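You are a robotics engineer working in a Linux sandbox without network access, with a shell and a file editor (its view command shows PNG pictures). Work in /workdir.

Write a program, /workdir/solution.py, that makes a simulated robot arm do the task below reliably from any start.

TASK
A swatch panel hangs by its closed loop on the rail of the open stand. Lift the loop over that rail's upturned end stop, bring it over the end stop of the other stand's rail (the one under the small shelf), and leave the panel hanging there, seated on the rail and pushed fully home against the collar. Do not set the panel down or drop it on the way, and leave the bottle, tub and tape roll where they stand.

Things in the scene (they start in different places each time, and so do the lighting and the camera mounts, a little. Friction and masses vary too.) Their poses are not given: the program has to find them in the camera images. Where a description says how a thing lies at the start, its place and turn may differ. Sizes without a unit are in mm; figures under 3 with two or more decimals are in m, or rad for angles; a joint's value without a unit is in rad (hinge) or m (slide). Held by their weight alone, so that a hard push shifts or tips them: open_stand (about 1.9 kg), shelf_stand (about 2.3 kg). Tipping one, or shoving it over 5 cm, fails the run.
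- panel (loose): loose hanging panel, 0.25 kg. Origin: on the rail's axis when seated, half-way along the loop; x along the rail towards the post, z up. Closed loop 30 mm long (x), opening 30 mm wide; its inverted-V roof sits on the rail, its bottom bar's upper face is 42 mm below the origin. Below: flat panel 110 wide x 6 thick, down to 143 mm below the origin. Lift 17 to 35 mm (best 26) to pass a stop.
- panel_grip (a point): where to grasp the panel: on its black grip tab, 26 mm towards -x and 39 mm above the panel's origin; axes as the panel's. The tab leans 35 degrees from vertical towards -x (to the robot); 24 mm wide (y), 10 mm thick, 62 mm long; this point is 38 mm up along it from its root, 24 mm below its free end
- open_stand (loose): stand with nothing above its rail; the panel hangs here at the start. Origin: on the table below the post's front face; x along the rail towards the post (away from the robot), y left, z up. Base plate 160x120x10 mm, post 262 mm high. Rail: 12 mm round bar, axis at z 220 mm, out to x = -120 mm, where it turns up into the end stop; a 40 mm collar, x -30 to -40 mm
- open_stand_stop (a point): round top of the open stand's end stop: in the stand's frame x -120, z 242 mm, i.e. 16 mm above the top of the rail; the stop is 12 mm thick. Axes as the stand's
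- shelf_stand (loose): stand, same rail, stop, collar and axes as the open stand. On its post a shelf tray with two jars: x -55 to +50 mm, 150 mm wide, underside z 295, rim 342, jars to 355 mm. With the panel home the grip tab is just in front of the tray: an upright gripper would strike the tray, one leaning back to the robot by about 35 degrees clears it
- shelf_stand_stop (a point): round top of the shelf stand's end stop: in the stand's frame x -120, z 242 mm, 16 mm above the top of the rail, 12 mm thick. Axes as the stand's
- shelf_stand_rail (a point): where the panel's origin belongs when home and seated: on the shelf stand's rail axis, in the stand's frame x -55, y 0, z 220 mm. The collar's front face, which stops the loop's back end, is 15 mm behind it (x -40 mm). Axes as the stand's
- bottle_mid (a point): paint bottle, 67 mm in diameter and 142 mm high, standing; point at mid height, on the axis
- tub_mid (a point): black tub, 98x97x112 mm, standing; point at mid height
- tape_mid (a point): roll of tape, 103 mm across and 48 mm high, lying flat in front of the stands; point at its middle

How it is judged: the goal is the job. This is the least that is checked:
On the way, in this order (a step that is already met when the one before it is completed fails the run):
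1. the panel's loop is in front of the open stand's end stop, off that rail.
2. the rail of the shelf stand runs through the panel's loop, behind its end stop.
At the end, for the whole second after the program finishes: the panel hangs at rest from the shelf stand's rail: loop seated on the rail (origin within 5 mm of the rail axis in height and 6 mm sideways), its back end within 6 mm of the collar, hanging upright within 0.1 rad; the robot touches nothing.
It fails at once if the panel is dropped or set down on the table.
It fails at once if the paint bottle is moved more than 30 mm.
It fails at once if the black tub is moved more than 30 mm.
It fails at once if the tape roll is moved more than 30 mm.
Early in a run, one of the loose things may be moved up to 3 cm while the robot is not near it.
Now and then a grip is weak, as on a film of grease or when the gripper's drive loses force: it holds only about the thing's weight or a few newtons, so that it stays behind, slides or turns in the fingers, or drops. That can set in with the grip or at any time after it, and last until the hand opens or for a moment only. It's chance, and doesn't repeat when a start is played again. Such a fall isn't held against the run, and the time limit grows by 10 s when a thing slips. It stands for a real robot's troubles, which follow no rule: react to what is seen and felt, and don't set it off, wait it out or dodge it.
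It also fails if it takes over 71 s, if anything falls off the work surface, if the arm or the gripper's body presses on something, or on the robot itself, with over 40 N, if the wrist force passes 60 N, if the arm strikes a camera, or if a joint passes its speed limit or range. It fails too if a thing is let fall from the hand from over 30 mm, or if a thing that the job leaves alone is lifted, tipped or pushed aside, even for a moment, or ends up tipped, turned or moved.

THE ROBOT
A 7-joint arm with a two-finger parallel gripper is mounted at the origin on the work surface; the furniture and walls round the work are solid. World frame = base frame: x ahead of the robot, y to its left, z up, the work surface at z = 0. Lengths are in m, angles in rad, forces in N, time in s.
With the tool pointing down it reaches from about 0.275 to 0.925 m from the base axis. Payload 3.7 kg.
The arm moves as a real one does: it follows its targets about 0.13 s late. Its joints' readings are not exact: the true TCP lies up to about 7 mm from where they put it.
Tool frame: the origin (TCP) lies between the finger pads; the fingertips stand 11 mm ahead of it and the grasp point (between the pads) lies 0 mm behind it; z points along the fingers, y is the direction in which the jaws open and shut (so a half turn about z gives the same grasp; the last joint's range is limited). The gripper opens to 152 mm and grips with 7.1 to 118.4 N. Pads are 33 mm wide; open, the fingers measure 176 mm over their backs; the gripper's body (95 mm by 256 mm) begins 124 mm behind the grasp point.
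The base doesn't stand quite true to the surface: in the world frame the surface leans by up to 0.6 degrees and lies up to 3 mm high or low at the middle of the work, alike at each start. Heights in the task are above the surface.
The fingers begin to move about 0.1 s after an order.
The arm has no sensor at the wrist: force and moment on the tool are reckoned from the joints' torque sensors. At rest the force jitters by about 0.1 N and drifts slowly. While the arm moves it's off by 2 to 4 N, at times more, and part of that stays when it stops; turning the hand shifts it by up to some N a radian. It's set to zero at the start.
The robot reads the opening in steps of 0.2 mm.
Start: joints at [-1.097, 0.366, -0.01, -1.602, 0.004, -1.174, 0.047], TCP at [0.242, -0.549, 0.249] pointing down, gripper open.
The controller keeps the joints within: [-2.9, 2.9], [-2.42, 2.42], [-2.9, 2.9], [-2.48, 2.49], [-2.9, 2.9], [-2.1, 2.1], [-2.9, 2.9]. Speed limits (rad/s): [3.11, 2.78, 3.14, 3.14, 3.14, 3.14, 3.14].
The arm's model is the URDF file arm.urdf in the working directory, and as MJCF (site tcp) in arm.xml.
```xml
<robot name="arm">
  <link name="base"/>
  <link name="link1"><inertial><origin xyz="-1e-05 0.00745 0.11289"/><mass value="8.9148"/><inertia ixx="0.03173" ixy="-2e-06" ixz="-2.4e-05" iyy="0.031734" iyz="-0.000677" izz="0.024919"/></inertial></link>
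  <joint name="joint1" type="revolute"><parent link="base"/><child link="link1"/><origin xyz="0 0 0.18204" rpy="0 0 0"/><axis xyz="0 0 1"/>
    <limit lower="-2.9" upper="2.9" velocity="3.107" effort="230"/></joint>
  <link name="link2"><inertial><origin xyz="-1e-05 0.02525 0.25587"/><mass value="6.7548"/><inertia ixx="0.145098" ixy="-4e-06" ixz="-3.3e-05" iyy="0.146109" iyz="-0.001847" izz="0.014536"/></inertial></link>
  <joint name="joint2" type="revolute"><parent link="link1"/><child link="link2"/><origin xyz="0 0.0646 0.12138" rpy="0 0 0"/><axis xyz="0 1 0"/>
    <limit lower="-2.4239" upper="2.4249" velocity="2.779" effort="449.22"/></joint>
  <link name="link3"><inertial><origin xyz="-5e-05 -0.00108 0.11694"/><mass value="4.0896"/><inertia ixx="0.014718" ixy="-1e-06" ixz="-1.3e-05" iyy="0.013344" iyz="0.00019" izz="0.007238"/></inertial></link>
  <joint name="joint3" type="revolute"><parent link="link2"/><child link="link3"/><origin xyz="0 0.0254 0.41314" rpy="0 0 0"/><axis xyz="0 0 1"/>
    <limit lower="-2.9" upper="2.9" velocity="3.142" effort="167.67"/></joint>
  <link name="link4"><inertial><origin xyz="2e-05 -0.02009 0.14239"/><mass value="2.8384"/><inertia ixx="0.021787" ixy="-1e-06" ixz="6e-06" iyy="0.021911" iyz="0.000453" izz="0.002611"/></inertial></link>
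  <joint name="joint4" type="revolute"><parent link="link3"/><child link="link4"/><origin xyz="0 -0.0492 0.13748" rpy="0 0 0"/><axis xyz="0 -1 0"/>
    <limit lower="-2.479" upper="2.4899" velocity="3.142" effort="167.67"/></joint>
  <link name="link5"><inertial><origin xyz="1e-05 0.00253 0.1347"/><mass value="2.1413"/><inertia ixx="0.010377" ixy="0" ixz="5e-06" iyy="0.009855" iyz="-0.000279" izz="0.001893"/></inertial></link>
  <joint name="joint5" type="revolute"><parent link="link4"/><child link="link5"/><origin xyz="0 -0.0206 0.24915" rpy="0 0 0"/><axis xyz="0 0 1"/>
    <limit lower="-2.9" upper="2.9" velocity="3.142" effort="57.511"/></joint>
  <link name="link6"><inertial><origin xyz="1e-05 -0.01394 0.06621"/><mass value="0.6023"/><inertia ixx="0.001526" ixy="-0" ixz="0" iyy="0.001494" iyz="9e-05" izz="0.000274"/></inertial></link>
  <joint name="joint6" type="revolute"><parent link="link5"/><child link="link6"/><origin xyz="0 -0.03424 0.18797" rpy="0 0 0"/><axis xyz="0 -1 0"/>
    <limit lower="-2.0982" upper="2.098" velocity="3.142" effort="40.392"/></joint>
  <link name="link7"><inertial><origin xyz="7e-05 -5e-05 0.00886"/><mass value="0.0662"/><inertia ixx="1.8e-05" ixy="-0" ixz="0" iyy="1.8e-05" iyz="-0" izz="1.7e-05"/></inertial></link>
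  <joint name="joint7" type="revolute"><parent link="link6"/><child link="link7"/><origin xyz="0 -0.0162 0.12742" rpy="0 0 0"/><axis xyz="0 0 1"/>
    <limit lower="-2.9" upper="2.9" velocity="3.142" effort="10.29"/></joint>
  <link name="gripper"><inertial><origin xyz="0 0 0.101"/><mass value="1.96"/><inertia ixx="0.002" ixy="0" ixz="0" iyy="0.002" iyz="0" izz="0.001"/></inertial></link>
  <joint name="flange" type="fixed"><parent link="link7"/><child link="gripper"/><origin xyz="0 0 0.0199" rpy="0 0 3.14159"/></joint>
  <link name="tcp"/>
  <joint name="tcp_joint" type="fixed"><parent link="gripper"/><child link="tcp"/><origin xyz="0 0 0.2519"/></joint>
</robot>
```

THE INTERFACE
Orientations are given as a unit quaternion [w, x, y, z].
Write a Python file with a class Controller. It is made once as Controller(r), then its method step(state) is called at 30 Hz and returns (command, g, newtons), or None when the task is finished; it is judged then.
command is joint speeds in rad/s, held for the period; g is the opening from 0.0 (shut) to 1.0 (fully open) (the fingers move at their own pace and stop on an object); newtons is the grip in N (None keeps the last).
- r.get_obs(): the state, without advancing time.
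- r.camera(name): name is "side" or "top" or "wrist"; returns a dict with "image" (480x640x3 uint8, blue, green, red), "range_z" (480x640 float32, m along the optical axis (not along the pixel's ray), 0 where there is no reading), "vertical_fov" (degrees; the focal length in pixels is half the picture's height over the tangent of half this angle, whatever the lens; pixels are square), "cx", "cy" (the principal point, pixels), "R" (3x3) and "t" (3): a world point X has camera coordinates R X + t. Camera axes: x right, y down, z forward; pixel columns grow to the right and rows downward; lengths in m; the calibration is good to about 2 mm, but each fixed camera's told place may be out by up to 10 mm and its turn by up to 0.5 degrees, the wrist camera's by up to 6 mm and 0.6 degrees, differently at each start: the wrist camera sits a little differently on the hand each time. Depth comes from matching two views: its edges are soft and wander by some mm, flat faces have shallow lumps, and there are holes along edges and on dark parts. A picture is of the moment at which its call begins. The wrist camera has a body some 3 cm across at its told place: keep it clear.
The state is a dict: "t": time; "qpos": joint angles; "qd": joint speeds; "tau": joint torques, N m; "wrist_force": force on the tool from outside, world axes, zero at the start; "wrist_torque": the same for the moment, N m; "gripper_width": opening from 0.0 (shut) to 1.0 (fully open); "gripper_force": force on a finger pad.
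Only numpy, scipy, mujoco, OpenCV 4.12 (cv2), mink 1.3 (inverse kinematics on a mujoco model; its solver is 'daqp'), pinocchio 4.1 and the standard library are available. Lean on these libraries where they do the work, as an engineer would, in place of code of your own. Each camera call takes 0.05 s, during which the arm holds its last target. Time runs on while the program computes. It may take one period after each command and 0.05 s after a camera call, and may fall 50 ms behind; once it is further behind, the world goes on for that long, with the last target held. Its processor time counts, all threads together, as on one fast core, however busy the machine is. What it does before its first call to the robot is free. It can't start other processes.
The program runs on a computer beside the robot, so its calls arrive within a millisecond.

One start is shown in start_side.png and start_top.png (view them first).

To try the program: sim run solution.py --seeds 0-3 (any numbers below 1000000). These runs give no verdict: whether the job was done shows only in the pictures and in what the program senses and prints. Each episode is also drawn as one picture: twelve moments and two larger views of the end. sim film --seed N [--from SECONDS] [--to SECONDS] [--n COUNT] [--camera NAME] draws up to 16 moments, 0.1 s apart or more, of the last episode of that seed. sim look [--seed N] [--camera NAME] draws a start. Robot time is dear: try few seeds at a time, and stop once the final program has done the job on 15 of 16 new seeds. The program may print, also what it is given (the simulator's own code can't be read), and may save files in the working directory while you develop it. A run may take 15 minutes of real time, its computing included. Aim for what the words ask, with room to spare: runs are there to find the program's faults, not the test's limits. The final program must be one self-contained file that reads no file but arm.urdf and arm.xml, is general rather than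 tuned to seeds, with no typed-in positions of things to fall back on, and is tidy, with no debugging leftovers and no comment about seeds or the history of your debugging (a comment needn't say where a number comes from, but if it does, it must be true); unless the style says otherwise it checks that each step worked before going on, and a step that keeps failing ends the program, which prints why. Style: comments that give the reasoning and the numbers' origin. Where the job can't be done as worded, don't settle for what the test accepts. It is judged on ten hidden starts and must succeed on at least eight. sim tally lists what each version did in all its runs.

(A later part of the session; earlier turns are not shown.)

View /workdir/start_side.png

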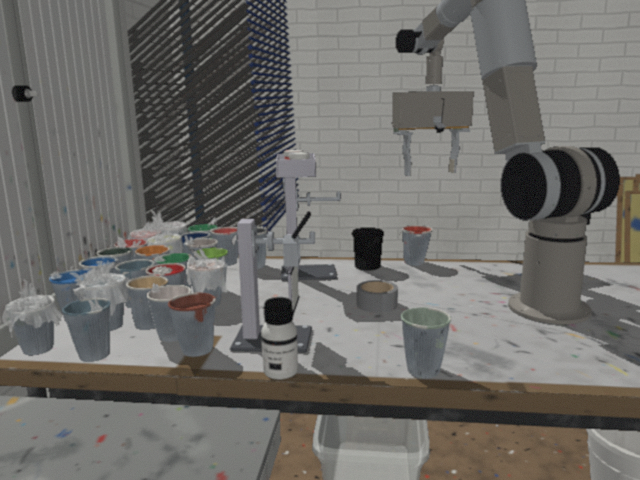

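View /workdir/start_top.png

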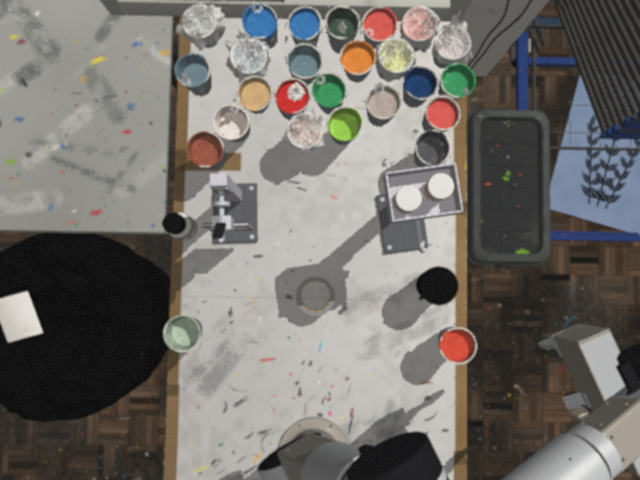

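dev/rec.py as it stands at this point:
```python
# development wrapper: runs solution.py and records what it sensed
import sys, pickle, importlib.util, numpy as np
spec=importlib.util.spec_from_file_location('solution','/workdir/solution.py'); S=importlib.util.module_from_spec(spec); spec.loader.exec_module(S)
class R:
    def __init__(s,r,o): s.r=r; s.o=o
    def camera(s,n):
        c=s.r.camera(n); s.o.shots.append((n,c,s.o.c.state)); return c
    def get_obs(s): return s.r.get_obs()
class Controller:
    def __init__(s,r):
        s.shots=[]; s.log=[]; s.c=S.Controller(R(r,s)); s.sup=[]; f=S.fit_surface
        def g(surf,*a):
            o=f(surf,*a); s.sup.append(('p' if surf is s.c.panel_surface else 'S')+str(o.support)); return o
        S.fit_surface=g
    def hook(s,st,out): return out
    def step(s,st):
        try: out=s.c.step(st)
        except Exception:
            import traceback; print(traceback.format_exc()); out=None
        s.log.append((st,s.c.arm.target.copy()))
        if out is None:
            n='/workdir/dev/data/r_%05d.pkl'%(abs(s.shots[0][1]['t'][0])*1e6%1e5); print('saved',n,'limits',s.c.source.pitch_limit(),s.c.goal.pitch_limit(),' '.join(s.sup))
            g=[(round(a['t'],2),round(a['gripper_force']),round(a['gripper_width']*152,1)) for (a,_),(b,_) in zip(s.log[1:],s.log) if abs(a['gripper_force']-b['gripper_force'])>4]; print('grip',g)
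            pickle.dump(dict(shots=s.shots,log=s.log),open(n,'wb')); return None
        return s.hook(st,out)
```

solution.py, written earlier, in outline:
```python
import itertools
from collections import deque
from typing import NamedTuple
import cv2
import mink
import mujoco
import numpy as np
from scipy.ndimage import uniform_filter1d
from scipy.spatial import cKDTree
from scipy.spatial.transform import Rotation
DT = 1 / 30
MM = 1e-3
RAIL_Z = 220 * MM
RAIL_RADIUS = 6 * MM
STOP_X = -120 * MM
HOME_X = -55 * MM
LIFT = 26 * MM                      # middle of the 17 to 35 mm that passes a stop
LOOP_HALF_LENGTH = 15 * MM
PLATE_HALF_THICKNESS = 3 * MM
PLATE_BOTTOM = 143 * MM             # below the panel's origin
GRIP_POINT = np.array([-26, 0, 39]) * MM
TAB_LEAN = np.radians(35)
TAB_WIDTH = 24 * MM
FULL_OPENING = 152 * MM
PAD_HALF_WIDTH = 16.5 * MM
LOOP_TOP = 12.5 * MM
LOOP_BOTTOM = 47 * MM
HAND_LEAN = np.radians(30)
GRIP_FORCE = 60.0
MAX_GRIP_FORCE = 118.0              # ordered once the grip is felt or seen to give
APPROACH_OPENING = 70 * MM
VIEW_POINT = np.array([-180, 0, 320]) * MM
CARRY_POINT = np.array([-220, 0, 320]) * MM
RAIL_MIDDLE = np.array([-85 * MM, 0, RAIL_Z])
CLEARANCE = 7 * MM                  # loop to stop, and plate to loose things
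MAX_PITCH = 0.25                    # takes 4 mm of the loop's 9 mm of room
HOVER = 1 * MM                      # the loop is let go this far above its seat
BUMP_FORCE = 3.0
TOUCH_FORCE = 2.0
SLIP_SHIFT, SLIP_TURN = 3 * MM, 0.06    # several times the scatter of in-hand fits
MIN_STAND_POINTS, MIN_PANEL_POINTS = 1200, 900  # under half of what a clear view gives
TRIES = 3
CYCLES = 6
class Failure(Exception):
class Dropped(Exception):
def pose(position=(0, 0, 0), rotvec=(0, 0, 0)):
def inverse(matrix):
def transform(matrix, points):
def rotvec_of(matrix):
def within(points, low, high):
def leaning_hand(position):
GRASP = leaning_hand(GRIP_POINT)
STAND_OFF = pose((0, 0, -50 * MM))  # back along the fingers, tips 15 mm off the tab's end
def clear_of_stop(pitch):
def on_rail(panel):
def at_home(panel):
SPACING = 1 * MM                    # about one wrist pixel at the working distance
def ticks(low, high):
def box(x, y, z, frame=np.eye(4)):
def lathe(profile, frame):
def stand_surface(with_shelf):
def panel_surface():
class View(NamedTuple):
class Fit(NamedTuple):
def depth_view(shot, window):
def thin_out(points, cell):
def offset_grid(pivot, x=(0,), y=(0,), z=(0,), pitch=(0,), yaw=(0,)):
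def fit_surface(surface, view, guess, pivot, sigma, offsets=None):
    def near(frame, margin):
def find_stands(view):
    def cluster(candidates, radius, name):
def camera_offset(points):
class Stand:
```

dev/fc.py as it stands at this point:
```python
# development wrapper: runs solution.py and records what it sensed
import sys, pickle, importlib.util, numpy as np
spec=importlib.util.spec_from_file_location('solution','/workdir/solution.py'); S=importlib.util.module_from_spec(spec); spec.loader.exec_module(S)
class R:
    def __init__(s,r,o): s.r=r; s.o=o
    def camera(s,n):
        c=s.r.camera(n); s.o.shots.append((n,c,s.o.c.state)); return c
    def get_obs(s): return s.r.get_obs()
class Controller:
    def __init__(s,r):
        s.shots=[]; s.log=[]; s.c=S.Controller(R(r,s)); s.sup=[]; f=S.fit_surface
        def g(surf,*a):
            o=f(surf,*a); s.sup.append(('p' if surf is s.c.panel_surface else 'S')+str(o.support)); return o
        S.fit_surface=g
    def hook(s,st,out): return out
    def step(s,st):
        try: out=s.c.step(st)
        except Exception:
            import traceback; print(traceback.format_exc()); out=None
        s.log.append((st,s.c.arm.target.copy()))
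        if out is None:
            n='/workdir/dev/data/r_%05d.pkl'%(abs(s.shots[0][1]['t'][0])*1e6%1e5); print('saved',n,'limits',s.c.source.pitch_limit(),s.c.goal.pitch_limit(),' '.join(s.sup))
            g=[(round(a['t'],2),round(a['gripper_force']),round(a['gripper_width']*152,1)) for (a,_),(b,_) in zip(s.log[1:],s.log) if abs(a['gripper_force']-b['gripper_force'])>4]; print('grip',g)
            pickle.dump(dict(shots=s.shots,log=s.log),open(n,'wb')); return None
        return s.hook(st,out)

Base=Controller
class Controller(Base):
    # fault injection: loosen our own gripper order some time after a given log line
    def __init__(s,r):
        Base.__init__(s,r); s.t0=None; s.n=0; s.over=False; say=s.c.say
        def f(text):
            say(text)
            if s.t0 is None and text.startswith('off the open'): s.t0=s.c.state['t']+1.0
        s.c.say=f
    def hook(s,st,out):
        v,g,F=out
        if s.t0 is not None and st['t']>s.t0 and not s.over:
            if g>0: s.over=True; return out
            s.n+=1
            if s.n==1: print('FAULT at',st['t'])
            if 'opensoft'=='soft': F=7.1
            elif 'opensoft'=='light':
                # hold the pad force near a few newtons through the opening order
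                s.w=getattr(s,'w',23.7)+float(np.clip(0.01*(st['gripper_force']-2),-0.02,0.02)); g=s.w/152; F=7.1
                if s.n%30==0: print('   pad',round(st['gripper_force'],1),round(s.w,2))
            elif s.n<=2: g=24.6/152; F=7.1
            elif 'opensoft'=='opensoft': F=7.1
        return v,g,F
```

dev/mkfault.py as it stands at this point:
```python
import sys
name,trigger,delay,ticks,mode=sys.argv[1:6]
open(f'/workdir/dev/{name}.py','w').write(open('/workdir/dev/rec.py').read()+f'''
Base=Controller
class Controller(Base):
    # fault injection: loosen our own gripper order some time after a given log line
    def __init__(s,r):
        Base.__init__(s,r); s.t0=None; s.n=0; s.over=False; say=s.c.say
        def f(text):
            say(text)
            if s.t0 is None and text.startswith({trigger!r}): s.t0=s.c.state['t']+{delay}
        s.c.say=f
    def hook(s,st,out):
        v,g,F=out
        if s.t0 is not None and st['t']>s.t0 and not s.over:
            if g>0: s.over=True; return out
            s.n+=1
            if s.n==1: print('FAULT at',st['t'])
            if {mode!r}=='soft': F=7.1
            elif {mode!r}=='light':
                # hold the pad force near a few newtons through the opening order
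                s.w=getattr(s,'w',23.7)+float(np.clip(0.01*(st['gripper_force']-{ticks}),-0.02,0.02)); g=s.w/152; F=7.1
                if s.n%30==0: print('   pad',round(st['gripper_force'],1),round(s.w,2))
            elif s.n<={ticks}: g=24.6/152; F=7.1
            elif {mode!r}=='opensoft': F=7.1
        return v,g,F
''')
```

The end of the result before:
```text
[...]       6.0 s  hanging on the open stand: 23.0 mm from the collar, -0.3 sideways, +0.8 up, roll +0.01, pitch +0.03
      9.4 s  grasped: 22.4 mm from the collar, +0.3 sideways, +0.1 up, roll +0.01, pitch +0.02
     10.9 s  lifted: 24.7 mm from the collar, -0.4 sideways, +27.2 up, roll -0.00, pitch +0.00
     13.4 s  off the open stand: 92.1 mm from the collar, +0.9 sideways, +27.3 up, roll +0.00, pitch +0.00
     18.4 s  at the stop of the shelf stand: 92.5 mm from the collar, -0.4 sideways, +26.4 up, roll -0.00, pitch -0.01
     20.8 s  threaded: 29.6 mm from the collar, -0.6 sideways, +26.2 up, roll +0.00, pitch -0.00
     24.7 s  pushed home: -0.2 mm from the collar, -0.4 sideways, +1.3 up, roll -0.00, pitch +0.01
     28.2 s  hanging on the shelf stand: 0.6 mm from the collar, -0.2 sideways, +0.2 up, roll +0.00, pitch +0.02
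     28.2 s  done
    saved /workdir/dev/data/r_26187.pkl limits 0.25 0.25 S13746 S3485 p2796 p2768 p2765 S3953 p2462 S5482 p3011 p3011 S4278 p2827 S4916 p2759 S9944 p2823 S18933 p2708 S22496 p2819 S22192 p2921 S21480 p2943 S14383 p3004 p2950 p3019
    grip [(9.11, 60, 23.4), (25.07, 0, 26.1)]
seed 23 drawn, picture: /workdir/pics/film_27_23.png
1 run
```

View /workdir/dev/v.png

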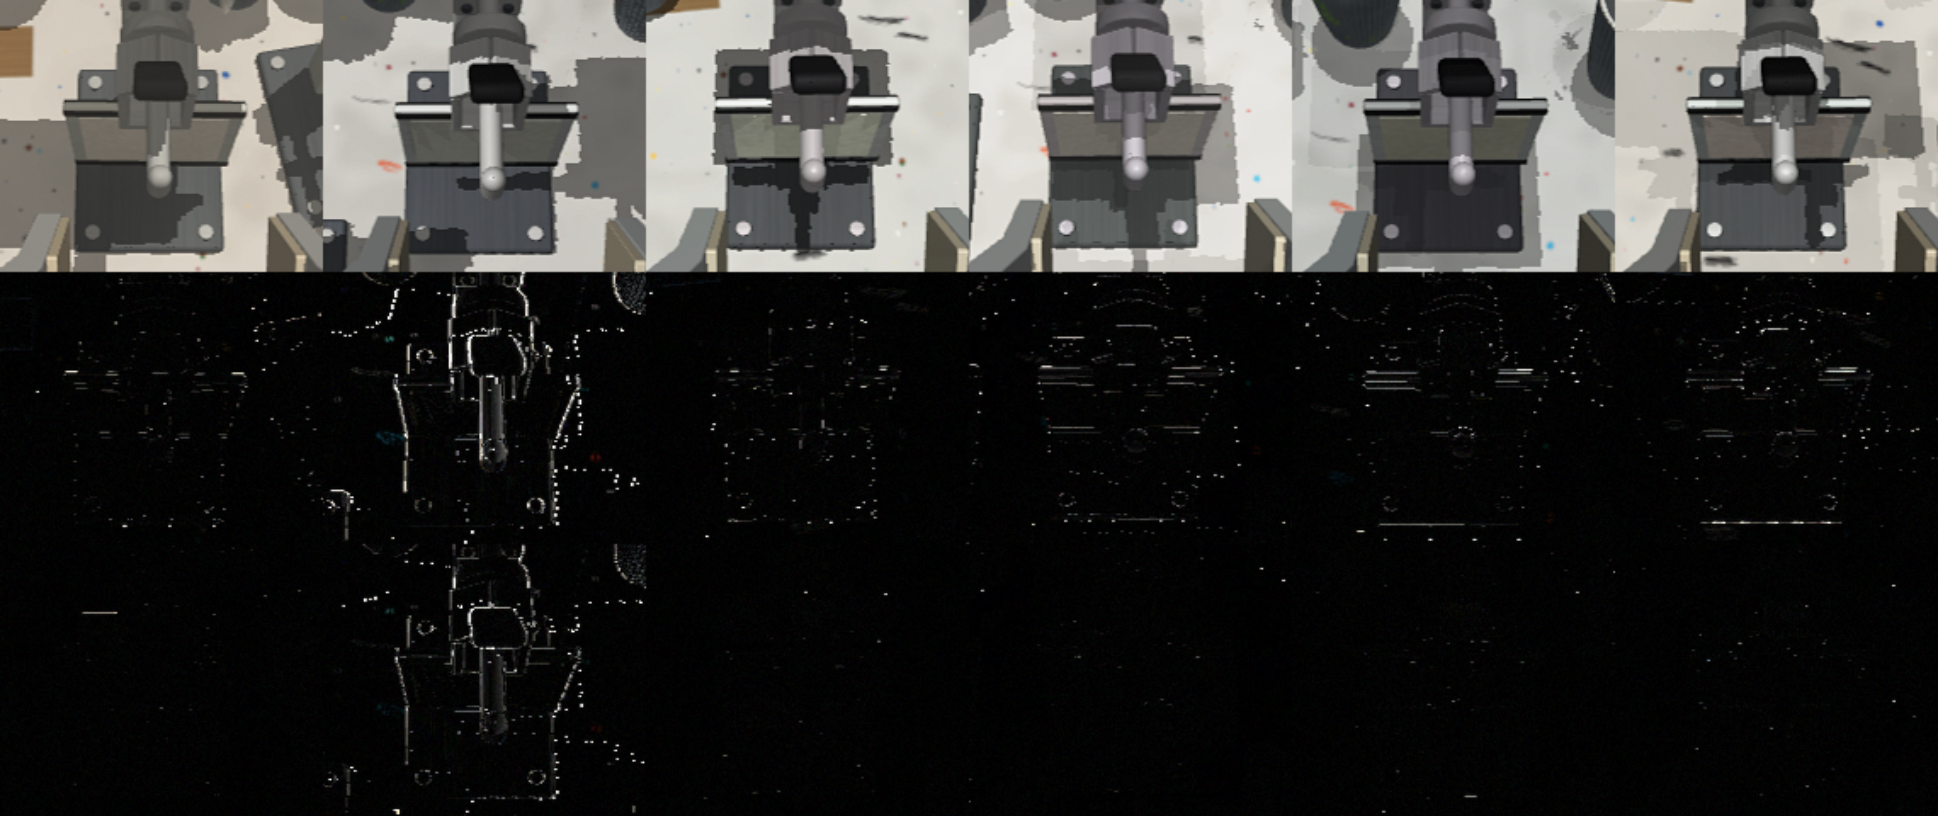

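```bash
cd /workdir; for s in $(seq 40 87); do p=$(sim look --seed $s --camera top | sed -n 's/picture: //p'); cp $p dev/data/top_$s.png; done; python - <<'E'
import cv2,numpy as np
ims=[cv2.putText(cv2.resize(cv2.imread(f'dev/data/top_{s}.png')[100:330,150:500],None,fx=.68,fy=.68),str(s),(5,150),0,.6,(0,0,255),2) for s in range(40,88)]
cv2.imwrite('dev/v.png',np.vstack([np.hstack(ims[i:i+8]) for i in range(0,48,8)]))
E
```

View /workdir/dev/v.png

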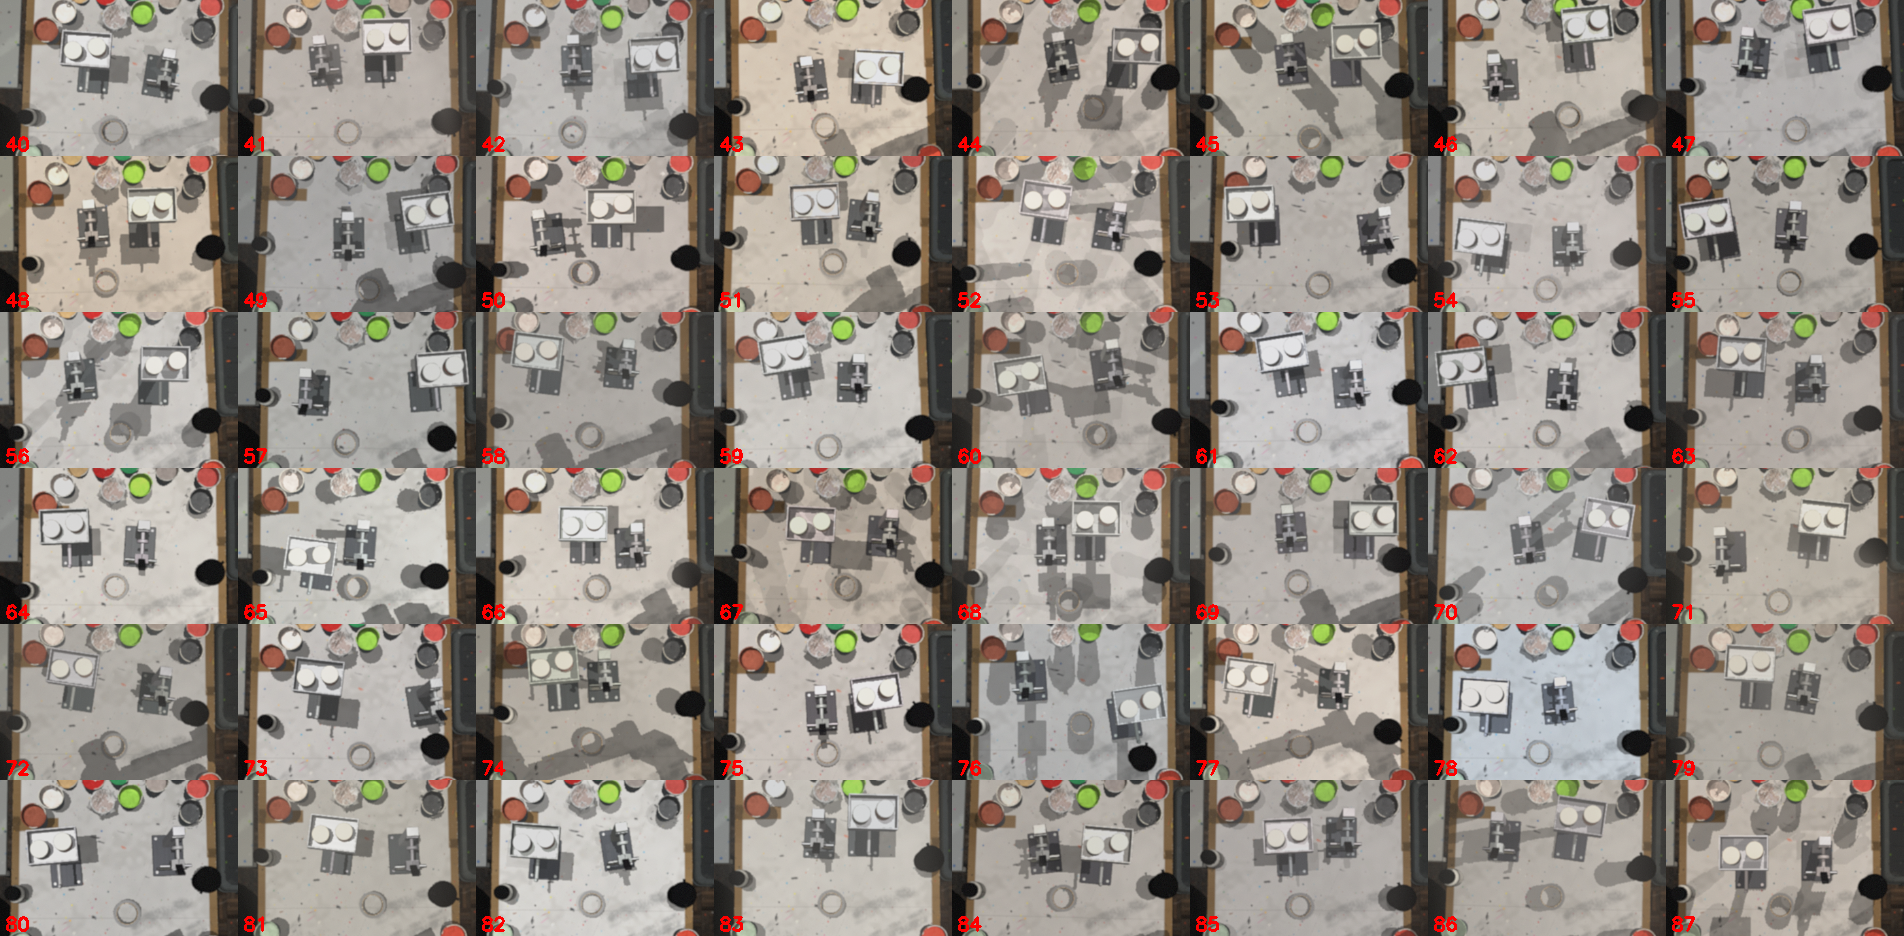

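```bash
cd /workdir; sed -i "s/elif {mode!r}=='opensoft': F=7.1/elif {mode!r}=='opensoft' and s.n>{ticks}+8: F=7.1/" dev/mkfault.py; python dev/mkfault.py fc "off the open" 1.5 2 opensoft
sim run dev/rec.py --seeds 76,73,65,62,75; sim run dev/fc.py --seeds 31
```

```text
seed 76: ran (31.71 s, 1.44 s of it while the program computed)
  peaks (forces smoothed over 0.04 s; joint_speed as a share of its limit): {'wrist_N': 5.25, 'joint_speed': 0.49}
  printed:
      7.1 s  hanging on the open stand: 26.8 mm from the collar, +0.4 sideways, +0.5 up, roll +0.02, pitch +0.02
     10.5 s  grasped: 26.8 mm from the collar, +0.3 sideways, +0.2 up, roll +0.01, pitch +0.02
     12.0 s  lifted: 24.3 mm from the collar, -0.4 sideways, +26.8 up, roll -0.00, pitch -0.00
     14.5 s  off the open stand: 92.3 mm from the collar, +1.0 sideways, +27.4 up, roll -0.00, pitch +0.00
     20.8 s  at the stop of the shelf stand: 95.0 mm from the collar, -0.8 sideways, +26.4 up, roll -0.00, pitch -0.06
     23.3 s  threaded: 30.2 mm from the collar, +0.2 sideways, +25.8 up, roll +0.00, pitch +0.00
     27.1 s  pushed home: 0.2 mm from the collar, -0.3 sideways, +1.4 up, roll -0.00, pitch +0.01
     30.4 s  hanging on the shelf stand: 0.9 mm from the collar, -0.4 sideways, +0.2 up, roll +0.01, pitch +0.02
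     30.4 s  done
    saved /workdir/dev/data/r_26212.pkl limits 0.25 -0.08073916133132485 S14224 S3371 p2906 p2809 p2873 S3792 p2395 S5413 p2890 p2890 S4307 p2811 S4824 p2650 S9503 p2748 S18580 p2613 S22547 p2826 S22341 p2796 S21476 p2975 S14252 p3039 p3024 p2930
    grip [(10.2, 60, 23.4), (27.46, 0, 26.1)]
seed 73: ran (32.52 s, 1.88 s of it while the program computed)
  peaks (forces smoothed over 0.04 s; joint_speed as a share of its limit): {'wrist_N': 5.54, 'joint_speed': 0.54}
  printed:
      7.5 s  hanging on the open stand: 14.7 mm from the collar, +0.8 sideways, +0.1 up, roll +0.02, pitch +0.01
     11.2 s  grasped: 14.8 mm from the collar, +0.4 sideways, +0.3 up, roll +0.02, pitch +0.02
     12.6 s  lifted: 24.8 mm from the collar, -0.8 sideways, +26.8 up, roll -0.00, pitch -0.01
     15.4 s  off the open stand: 98.9 mm from the collar, -0.8 sideways, +27.0 up, roll -0.00, pitch -0.11
     21.4 s  at the stop of the shelf stand: 91.2 mm from the collar, -0.3 sideways, +26.8 up, roll -0.00, pitch -0.01
     23.9 s  threaded: 29.5 mm from the collar, +0.2 sideways, +26.8 up, roll +0.00, pitch +0.00
     27.7 s  pushed home: 0.6 mm from the collar, +0.1 sideways, +1.6 up, roll -0.00, pitch +0.00
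     31.1 s  hanging on the shelf stand: 0.6 mm from the collar, +0.2 sideways, +0.1 up, roll -0.00, pitch +0.01
     31.1 s  done
    saved /workdir/dev/data/r_21018.pkl limits -0.12694923915323883 0.25 S13975 S3334 p2783 p2718 p2774 S4027 p2336 S5682 p2856 p2856 S4426 p2749 S4493 p2675 S9753 p2470 S19166 p2668 S22659 p2649 S22394 p2828 S21519 p3029 S14731 p3132 p3039 p3043
    grip [(10.82, 60, 23.4), (28.08, 0, 25.9)]
seed 65: ran (29.77 s, 1.17 s of it while the program computed)
  peaks (forces smoothed over 0.04 s; joint_speed as a share of its limit): {'wrist_N': 5.54, 'joint_speed': 0.31}
  printed:
      6.4 s  hanging on the open stand: 37.5 mm from the collar, -0.8 sideways, -0.0 up, roll +0.01, pitch +0.01
      9.8 s  grasped: 37.7 mm from the collar, -0.5 sideways, -0.3 up, roll -0.00, pitch +0.01
     11.4 s  lifted: 25.1 mm from the collar, +0.7 sideways, +27.3 up, roll -0.00, pitch +0.01
     13.8 s  off the open stand: 92.3 mm from the collar, +0.6 sideways, +26.2 up, roll -0.00, pitch -0.00
     18.9 s  at the stop of the shelf stand: 91.7 mm from the collar, +0.1 sideways, +27.1 up, roll +0.00, pitch -0.00
     21.3 s  threaded: 29.7 mm from the collar, +0.3 sideways, +27.4 up, roll +0.00, pitch -0.00
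     25.1 s  pushed home: -0.1 mm from the collar, +0.6 sideways, +1.5 up, roll +0.00, pitch +0.00
     28.4 s  hanging on the shelf stand: 0.4 mm from the collar, -0.0 sideways, +0.2 up, roll -0.00, pitch +0.01
     28.4 s  done
    saved /workdir/dev/data/r_09201.pkl limits 0.25 0.25 S14265 S3499 p2536 p2530 p2650 S3846 p2196 S5505 p2724 p2724 S4233 p2662 S4758 p2688 S9710 p2687 S19099 p2733 S22385 p2693 S22332 p2659 S21554 p2984 S14689 p2972 p2984 p2971
    grip [(9.5, 60, 23.4), (25.37, 0, 26.1)]
seed 62: ran (31.12 s, 1.69 s of it while the program computed)
  peaks (forces smoothed over 0.04 s; joint_speed as a share of its limit): {'wrist_N': 5.45, 'joint_speed': 0.3}
  printed:
      7.0 s  hanging on the open stand: 30.5 mm from the collar, +0.3 sideways, +0.0 up, roll +0.01, pitch +0.01
     10.5 s  grasped: 30.1 mm from the collar, -0.3 sideways, +0.1 up, roll +0.01, pitch +0.01
     11.9 s  lifted: 25.0 mm from the collar, -0.5 sideways, +26.7 up, roll +0.00, pitch +0.00
     14.4 s  off the open stand: 92.3 mm from the collar, +0.8 sideways, +26.7 up, roll -0.00, pitch +0.00
     19.9 s  at the stop of the shelf stand: 92.0 mm from the collar, -0.8 sideways, +26.9 up, roll -0.00, pitch -0.01
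     22.3 s  threaded: 30.2 mm from the collar, -0.0 sideways, +26.9 up, roll +0.00, pitch +0.01
     26.3 s  pushed home: -0.2 mm from the collar, -0.8 sideways, +1.3 up, roll -0.00, pitch +0.00
     29.7 s  hanging on the shelf stand: 0.7 mm from the collar, +0.1 sideways, +0.3 up, roll -0.00, pitch +0.02
     29.7 s  done
    saved /workdir/dev/data/r_08436.pkl limits 0.25 0.25 S14643 S3419 p2866 p2816 p2870 S3797 p2359 S5455 p2862 p2862 S4263 p2716 S4871 p2770 S9688 p2633 S18909 p2829 S22278 p2830 S22297 p2957 S21361 p2934 S14249 p3003 p3112 p3032
    grip [(10.13, 60, 23.4), (26.73, 0, 26.1)]
seed 75: ran (29.28 s, 1.32 s of it while the program computed)
  peaks (forces smoothed over 0.04 s; joint_speed as a share of its limit): {'wrist_N': 4.62, 'joint_speed': 0.54}
  printed:
      6.0 s  hanging on the open stand: 38.3 mm from the collar, +0.4 sideways, +0.1 up, roll +0.02, pitch +0.02
      9.5 s  grasped: 38.2 mm from the collar, +0.3 sideways, +0.3 up, roll +0.02, pitch +0.02
     11.0 s  lifted: 24.7 mm from the collar, +1.0 sideways, +26.6 up, roll -0.00, pitch -0.00
     13.4 s  off the open stand: 92.7 mm from the collar, -1.1 sideways, +27.2 up, roll -0.00, pitch +0.00
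     18.4 s  at the stop of the shelf stand: 92.3 mm from the collar, -1.4 sideways, +26.7 up, roll -0.00, pitch -0.01
     20.8 s  threaded: 29.3 mm from the collar, -0.1 sideways, +26.6 up, roll -0.00, pitch +0.00
     24.6 s  pushed home: 0.0 mm from the collar, -0.3 sideways, +1.8 up, roll -0.00, pitch +0.00
     27.9 s  hanging on the shelf stand: 1.2 mm from the collar, +0.3 sideways, -0.1 up, roll +0.00, pitch +0.02
     27.9 s  done
    saved /workdir/dev/data/r_09767.pkl limits 0.25 0.25 S14205 S3271 p2741 p2726 p2689 S3983 p2476 S5573 p2937 p2937 S4276 p2697 S4951 p2649 S9951 p2849 S19102 p2797 S22756 p2754 S22550 p2803 S21662 p2934 S14553 p3068 p2880 p2980
    grip [(9.18, 60, 23.4), (24.89, 0, 26.1)]
seed 62 drawn, picture: /workdir/pics/film_33_62.png
seed 65 drawn, picture: /workdir/pics/film_33_65.png
seed 73 drawn, picture: /workdir/pics/film_33_73.png
seed 75 drawn, picture: /workdir/pics/film_33_75.png
seed 76 drawn, picture: /workdir/pics/film_33_76.png
5 run
seed 31: ran (47.14 s, 2.49 s of it while the program computed)
  peaks (forces smoothed over 0.04 s; joint_speed as a share of its limit): {'wrist_N': 6.29, 'joint_speed': 0.47}
  printed:
      6.6 s  hanging on the open stand: 28.5 mm from the collar, -0.4 sideways, +0.1 up, roll +0.01, pitch +0.01
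     10.0 s  grasped: 28.2 mm from the collar, -0.6 sideways, +0.1 up, roll +0.02, pitch +0.02
     11.4 s  lifted: 25.0 mm from the collar, +0.5 sideways, +26.7 up, roll -0.00, pitch +0.01
     13.9 s  off the open stand: 92.4 mm from the collar, +0.9 sideways, +26.7 up, roll -0.00, pitch -0.00
    FAULT at 15.425
     19.4 s  at the stop of the shelf stand: 94.9 mm from the collar, -0.1 sideways, +26.2 up, roll +0.00, pitch +0.16
     22.0 s  threaded: 29.3 mm from the collar, +0.3 sideways, +26.4 up, roll +0.00, pitch +0.16
     22.0 s  the grip gave: 7 N on the pads, panel moved 19.3 mm and +0.16 rad
     26.4 s  hanging on the shelf stand: 32.8 mm from the collar, +0.4 sideways, +0.1 up, roll -0.01, pitch +0.02
     30.1 s  grasped: 32.4 mm from the collar, +0.1 sideways, +0.3 up, roll +0.02, pitch +0.01
     31.8 s  the grip gave: 60 N on the pads, panel moved 3.2 mm and +0.04 rad
     35.8 s  hanging on the shelf stand: 8.0 mm from the collar, +0.2 sideways, +0.2 up, roll +0.01, pitch +0.02
     39.6 s  grasped: 7.9 mm from the collar, +0.3 sideways, -0.1 up, roll +0.01, pitch +0.02
     42.5 s  pushed home: 0.5 mm from the collar, -0.4 sideways, +1.6 up, roll -0.00, pitch +0.01
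     45.7 s  hanging on the shelf stand: -0.2 mm from the collar, +0.6 sideways, +0.2 up, roll +0.01, pitch +0.03
     45.7 s  done
    saved /workdir/dev/data/r_02191.pkl limits 0.25 0.25 S14968 S3558 p2617 p2697 p2675 S4015 p2492 S5551 p2692 p2692 S4461 p2733 S5167 p2593 S9805 p1064 p1824 S17903 p1964 p1964 S19754 p1846 p1846 S14757 p2677 p2804 p2793 S18443 p2435 S25241 p2750 p2750 S22123 p2491 S14518 p2897 p2806 p2870 S19878 p2385 S21811 p2769 p2769 S22224 p2868 S21381 p2787 S14385 p2944 p3156 p3056
    grip [(9.71, 60, 23.4), (15.46, 7, 23.9), (15.53, 118, 23.0), (15.56, 1, 24.1), (15.62, 118, 23.0), (15.66, 60, 23.4), (15.79, 7, 23.9), (23.57, 60, 23.4), (23.68, 0, 26.1), (29.73, 60, 23.4), (29.93, 38, 23.6), (29.96, 27, 23.7), (30.84, 118, 23.0), (30.88, 60, 23.4), (31.97, 118, 23.0), (32.77, 60, 23.4), (32.87, 0, 26.1), (39.26, 60, 23.4), (42.74, 0, 26.1)]
seed 31 drawn, picture: /workdir/pics/film_34_31.png
1 run
```

```bash
cd /workdir; cat > dev/t5.py <<'E'
import sys,os,pickle; sys.path.insert(0,'/workdir'); os.chdir('/workdir')
from solution import *
c=Controller(None)
class R:
    def camera(s,n): return s.c
c.robot=R()
body=np.vstack([box((-47.5,47.5),(-128,128),(-220,-124))[::40,:3]])
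for name,f in (('76','26212'),('73','21018'),('65','09201'),('75','09767'),('62','08436')):
    d=pickle.load(open(f'dev/data/r_{f}.pkl','rb')); sh=d['shots']
    c.source.frame,c.goal.frame=find_stands(depth_view(sh[0][1],1)); c.state=sh[1][2]
    c.camera_shift=camera_offset(transform(inverse(c.hand()),depth_view(sh[1][1],3).points)); cl=[]
    for k,s in ((2,c.goal),(3,c.source)):
        c.robot.c,c.state=sh[k][1:]; v=c.look(); s.locate(v,True); L=transform(inverse(s.frame),v.points)
        cl.append(v.points[(L[:,0]<-0.128)&(L[:,2]<0.16)&(abs(L[:,1])<.2)])
    cl=np.vstack(cl); 
    if len(cl): cl=cl[cKDTree(cl).query(cl,8)[0][:,-1]<0.003]
    tc=cKDTree(cl) if len(cl) else None
    c.robot.c,c.state=sh[-1][1:]; g0=c.goal.frame.copy(); c.goal.locate(c.look(),True)
    shelf=np.vstack([c.goal.surface[:,:3],box((-45,45),(-65,65),(340,355))[:,:3]]); ts=cKDTree(transform(c.goal.frame,shelf[::3])); to=cKDTree(transform(c.source.frame,c.source.surface[:,:3]))
    tray=cKDTree(transform(c.goal.frame,shelf[shelf[:,2]>0.29][::3])); plate=c.panel_surface[c.panel_surface[:,2]<-0.05][::7,:3]
    m=np.full(5,9.); q4=0
    for st,q in d['log'][::2]:
        H=c.arm.forward(st['qpos']); q4=min(q4,st['qpos'][3]); w=st['gripper_width']*76
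        m[0]=min(m[0],ts.query(transform(H,body),distance_upper_bound=.15)[0].min())
        fing=np.vstack([box((-16.5,16.5),y,(-124,11))[::60,:3] for y in((w,w+20),(-w-20,-w))]); m[1]=min(m[1],tray.query(transform(H,fing),distance_upper_bound=.1)[0].min())
        if st['gripper_force']>20:
            P=transform(H@inverse(GRASP),plate)
            if tc: m[2]=min(m[2],tc.query(P,distance_upper_bound=.1)[0].min())
            m[3]=min(m[3],ts.query(P,distance_upper_bound=.05)[0].min()); m[4]=min(m[4],to.query(P,distance_upper_bound=.05)[0].min())
    print(name,'body-shelf, fingers-tray, plate-clutter, plate-shelf, plate-open (mm):',np.round(m*1e3),'q4',round(q4,2),'goal shift',np.round((c.goal.frame-g0)[:3,3]*1e3,1))
E
python dev/t5.py; sim film --seed 76 --from 19.5 --to 22.5 --n 4 --camera side; sim film --seed 76 --from 0 --to 31.5 --n 2 --camera top
```

View /workdir/pics/film_33_76.png

```text
76 body-shelf, fingers-tray, plate-clutter, plate-shelf, plate-open (mm): [69. 20. 10. 15. 15.] q4 -2.35 goal shift [-0.9 -0.2 -0.2]
73 body-shelf, fingers-tray, plate-clutter, plate-shelf, plate-open (mm): [70. 21.  9. 15. 17.] q4 -2.31 goal shift [0.8 2.  0.8]
65 body-shelf, fingers-tray, plate-clutter, plate-shelf, plate-open (mm): [33. 21. 98. 16. 16.] q4 -2.36 goal shift [-0.2 -0.4 -0.2]
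75 body-shelf, fingers-tray, plate-clutter, plate-shelf, plate-open (mm): [  69.   21. 9000.   17.   16.] q4 -2.34 goal shift [ 0.3 -1.2  0.2]
62 body-shelf, fingers-tray, plate-clutter, plate-shelf, plate-open (mm): [68. 20. 30. 16. 16.] q4 -2.24 goal shift [-0.8  0.5 -0.1]
picture: /workdir/pics/part_1_76.png
picture: /workdir/pics/part_2_76.png
```

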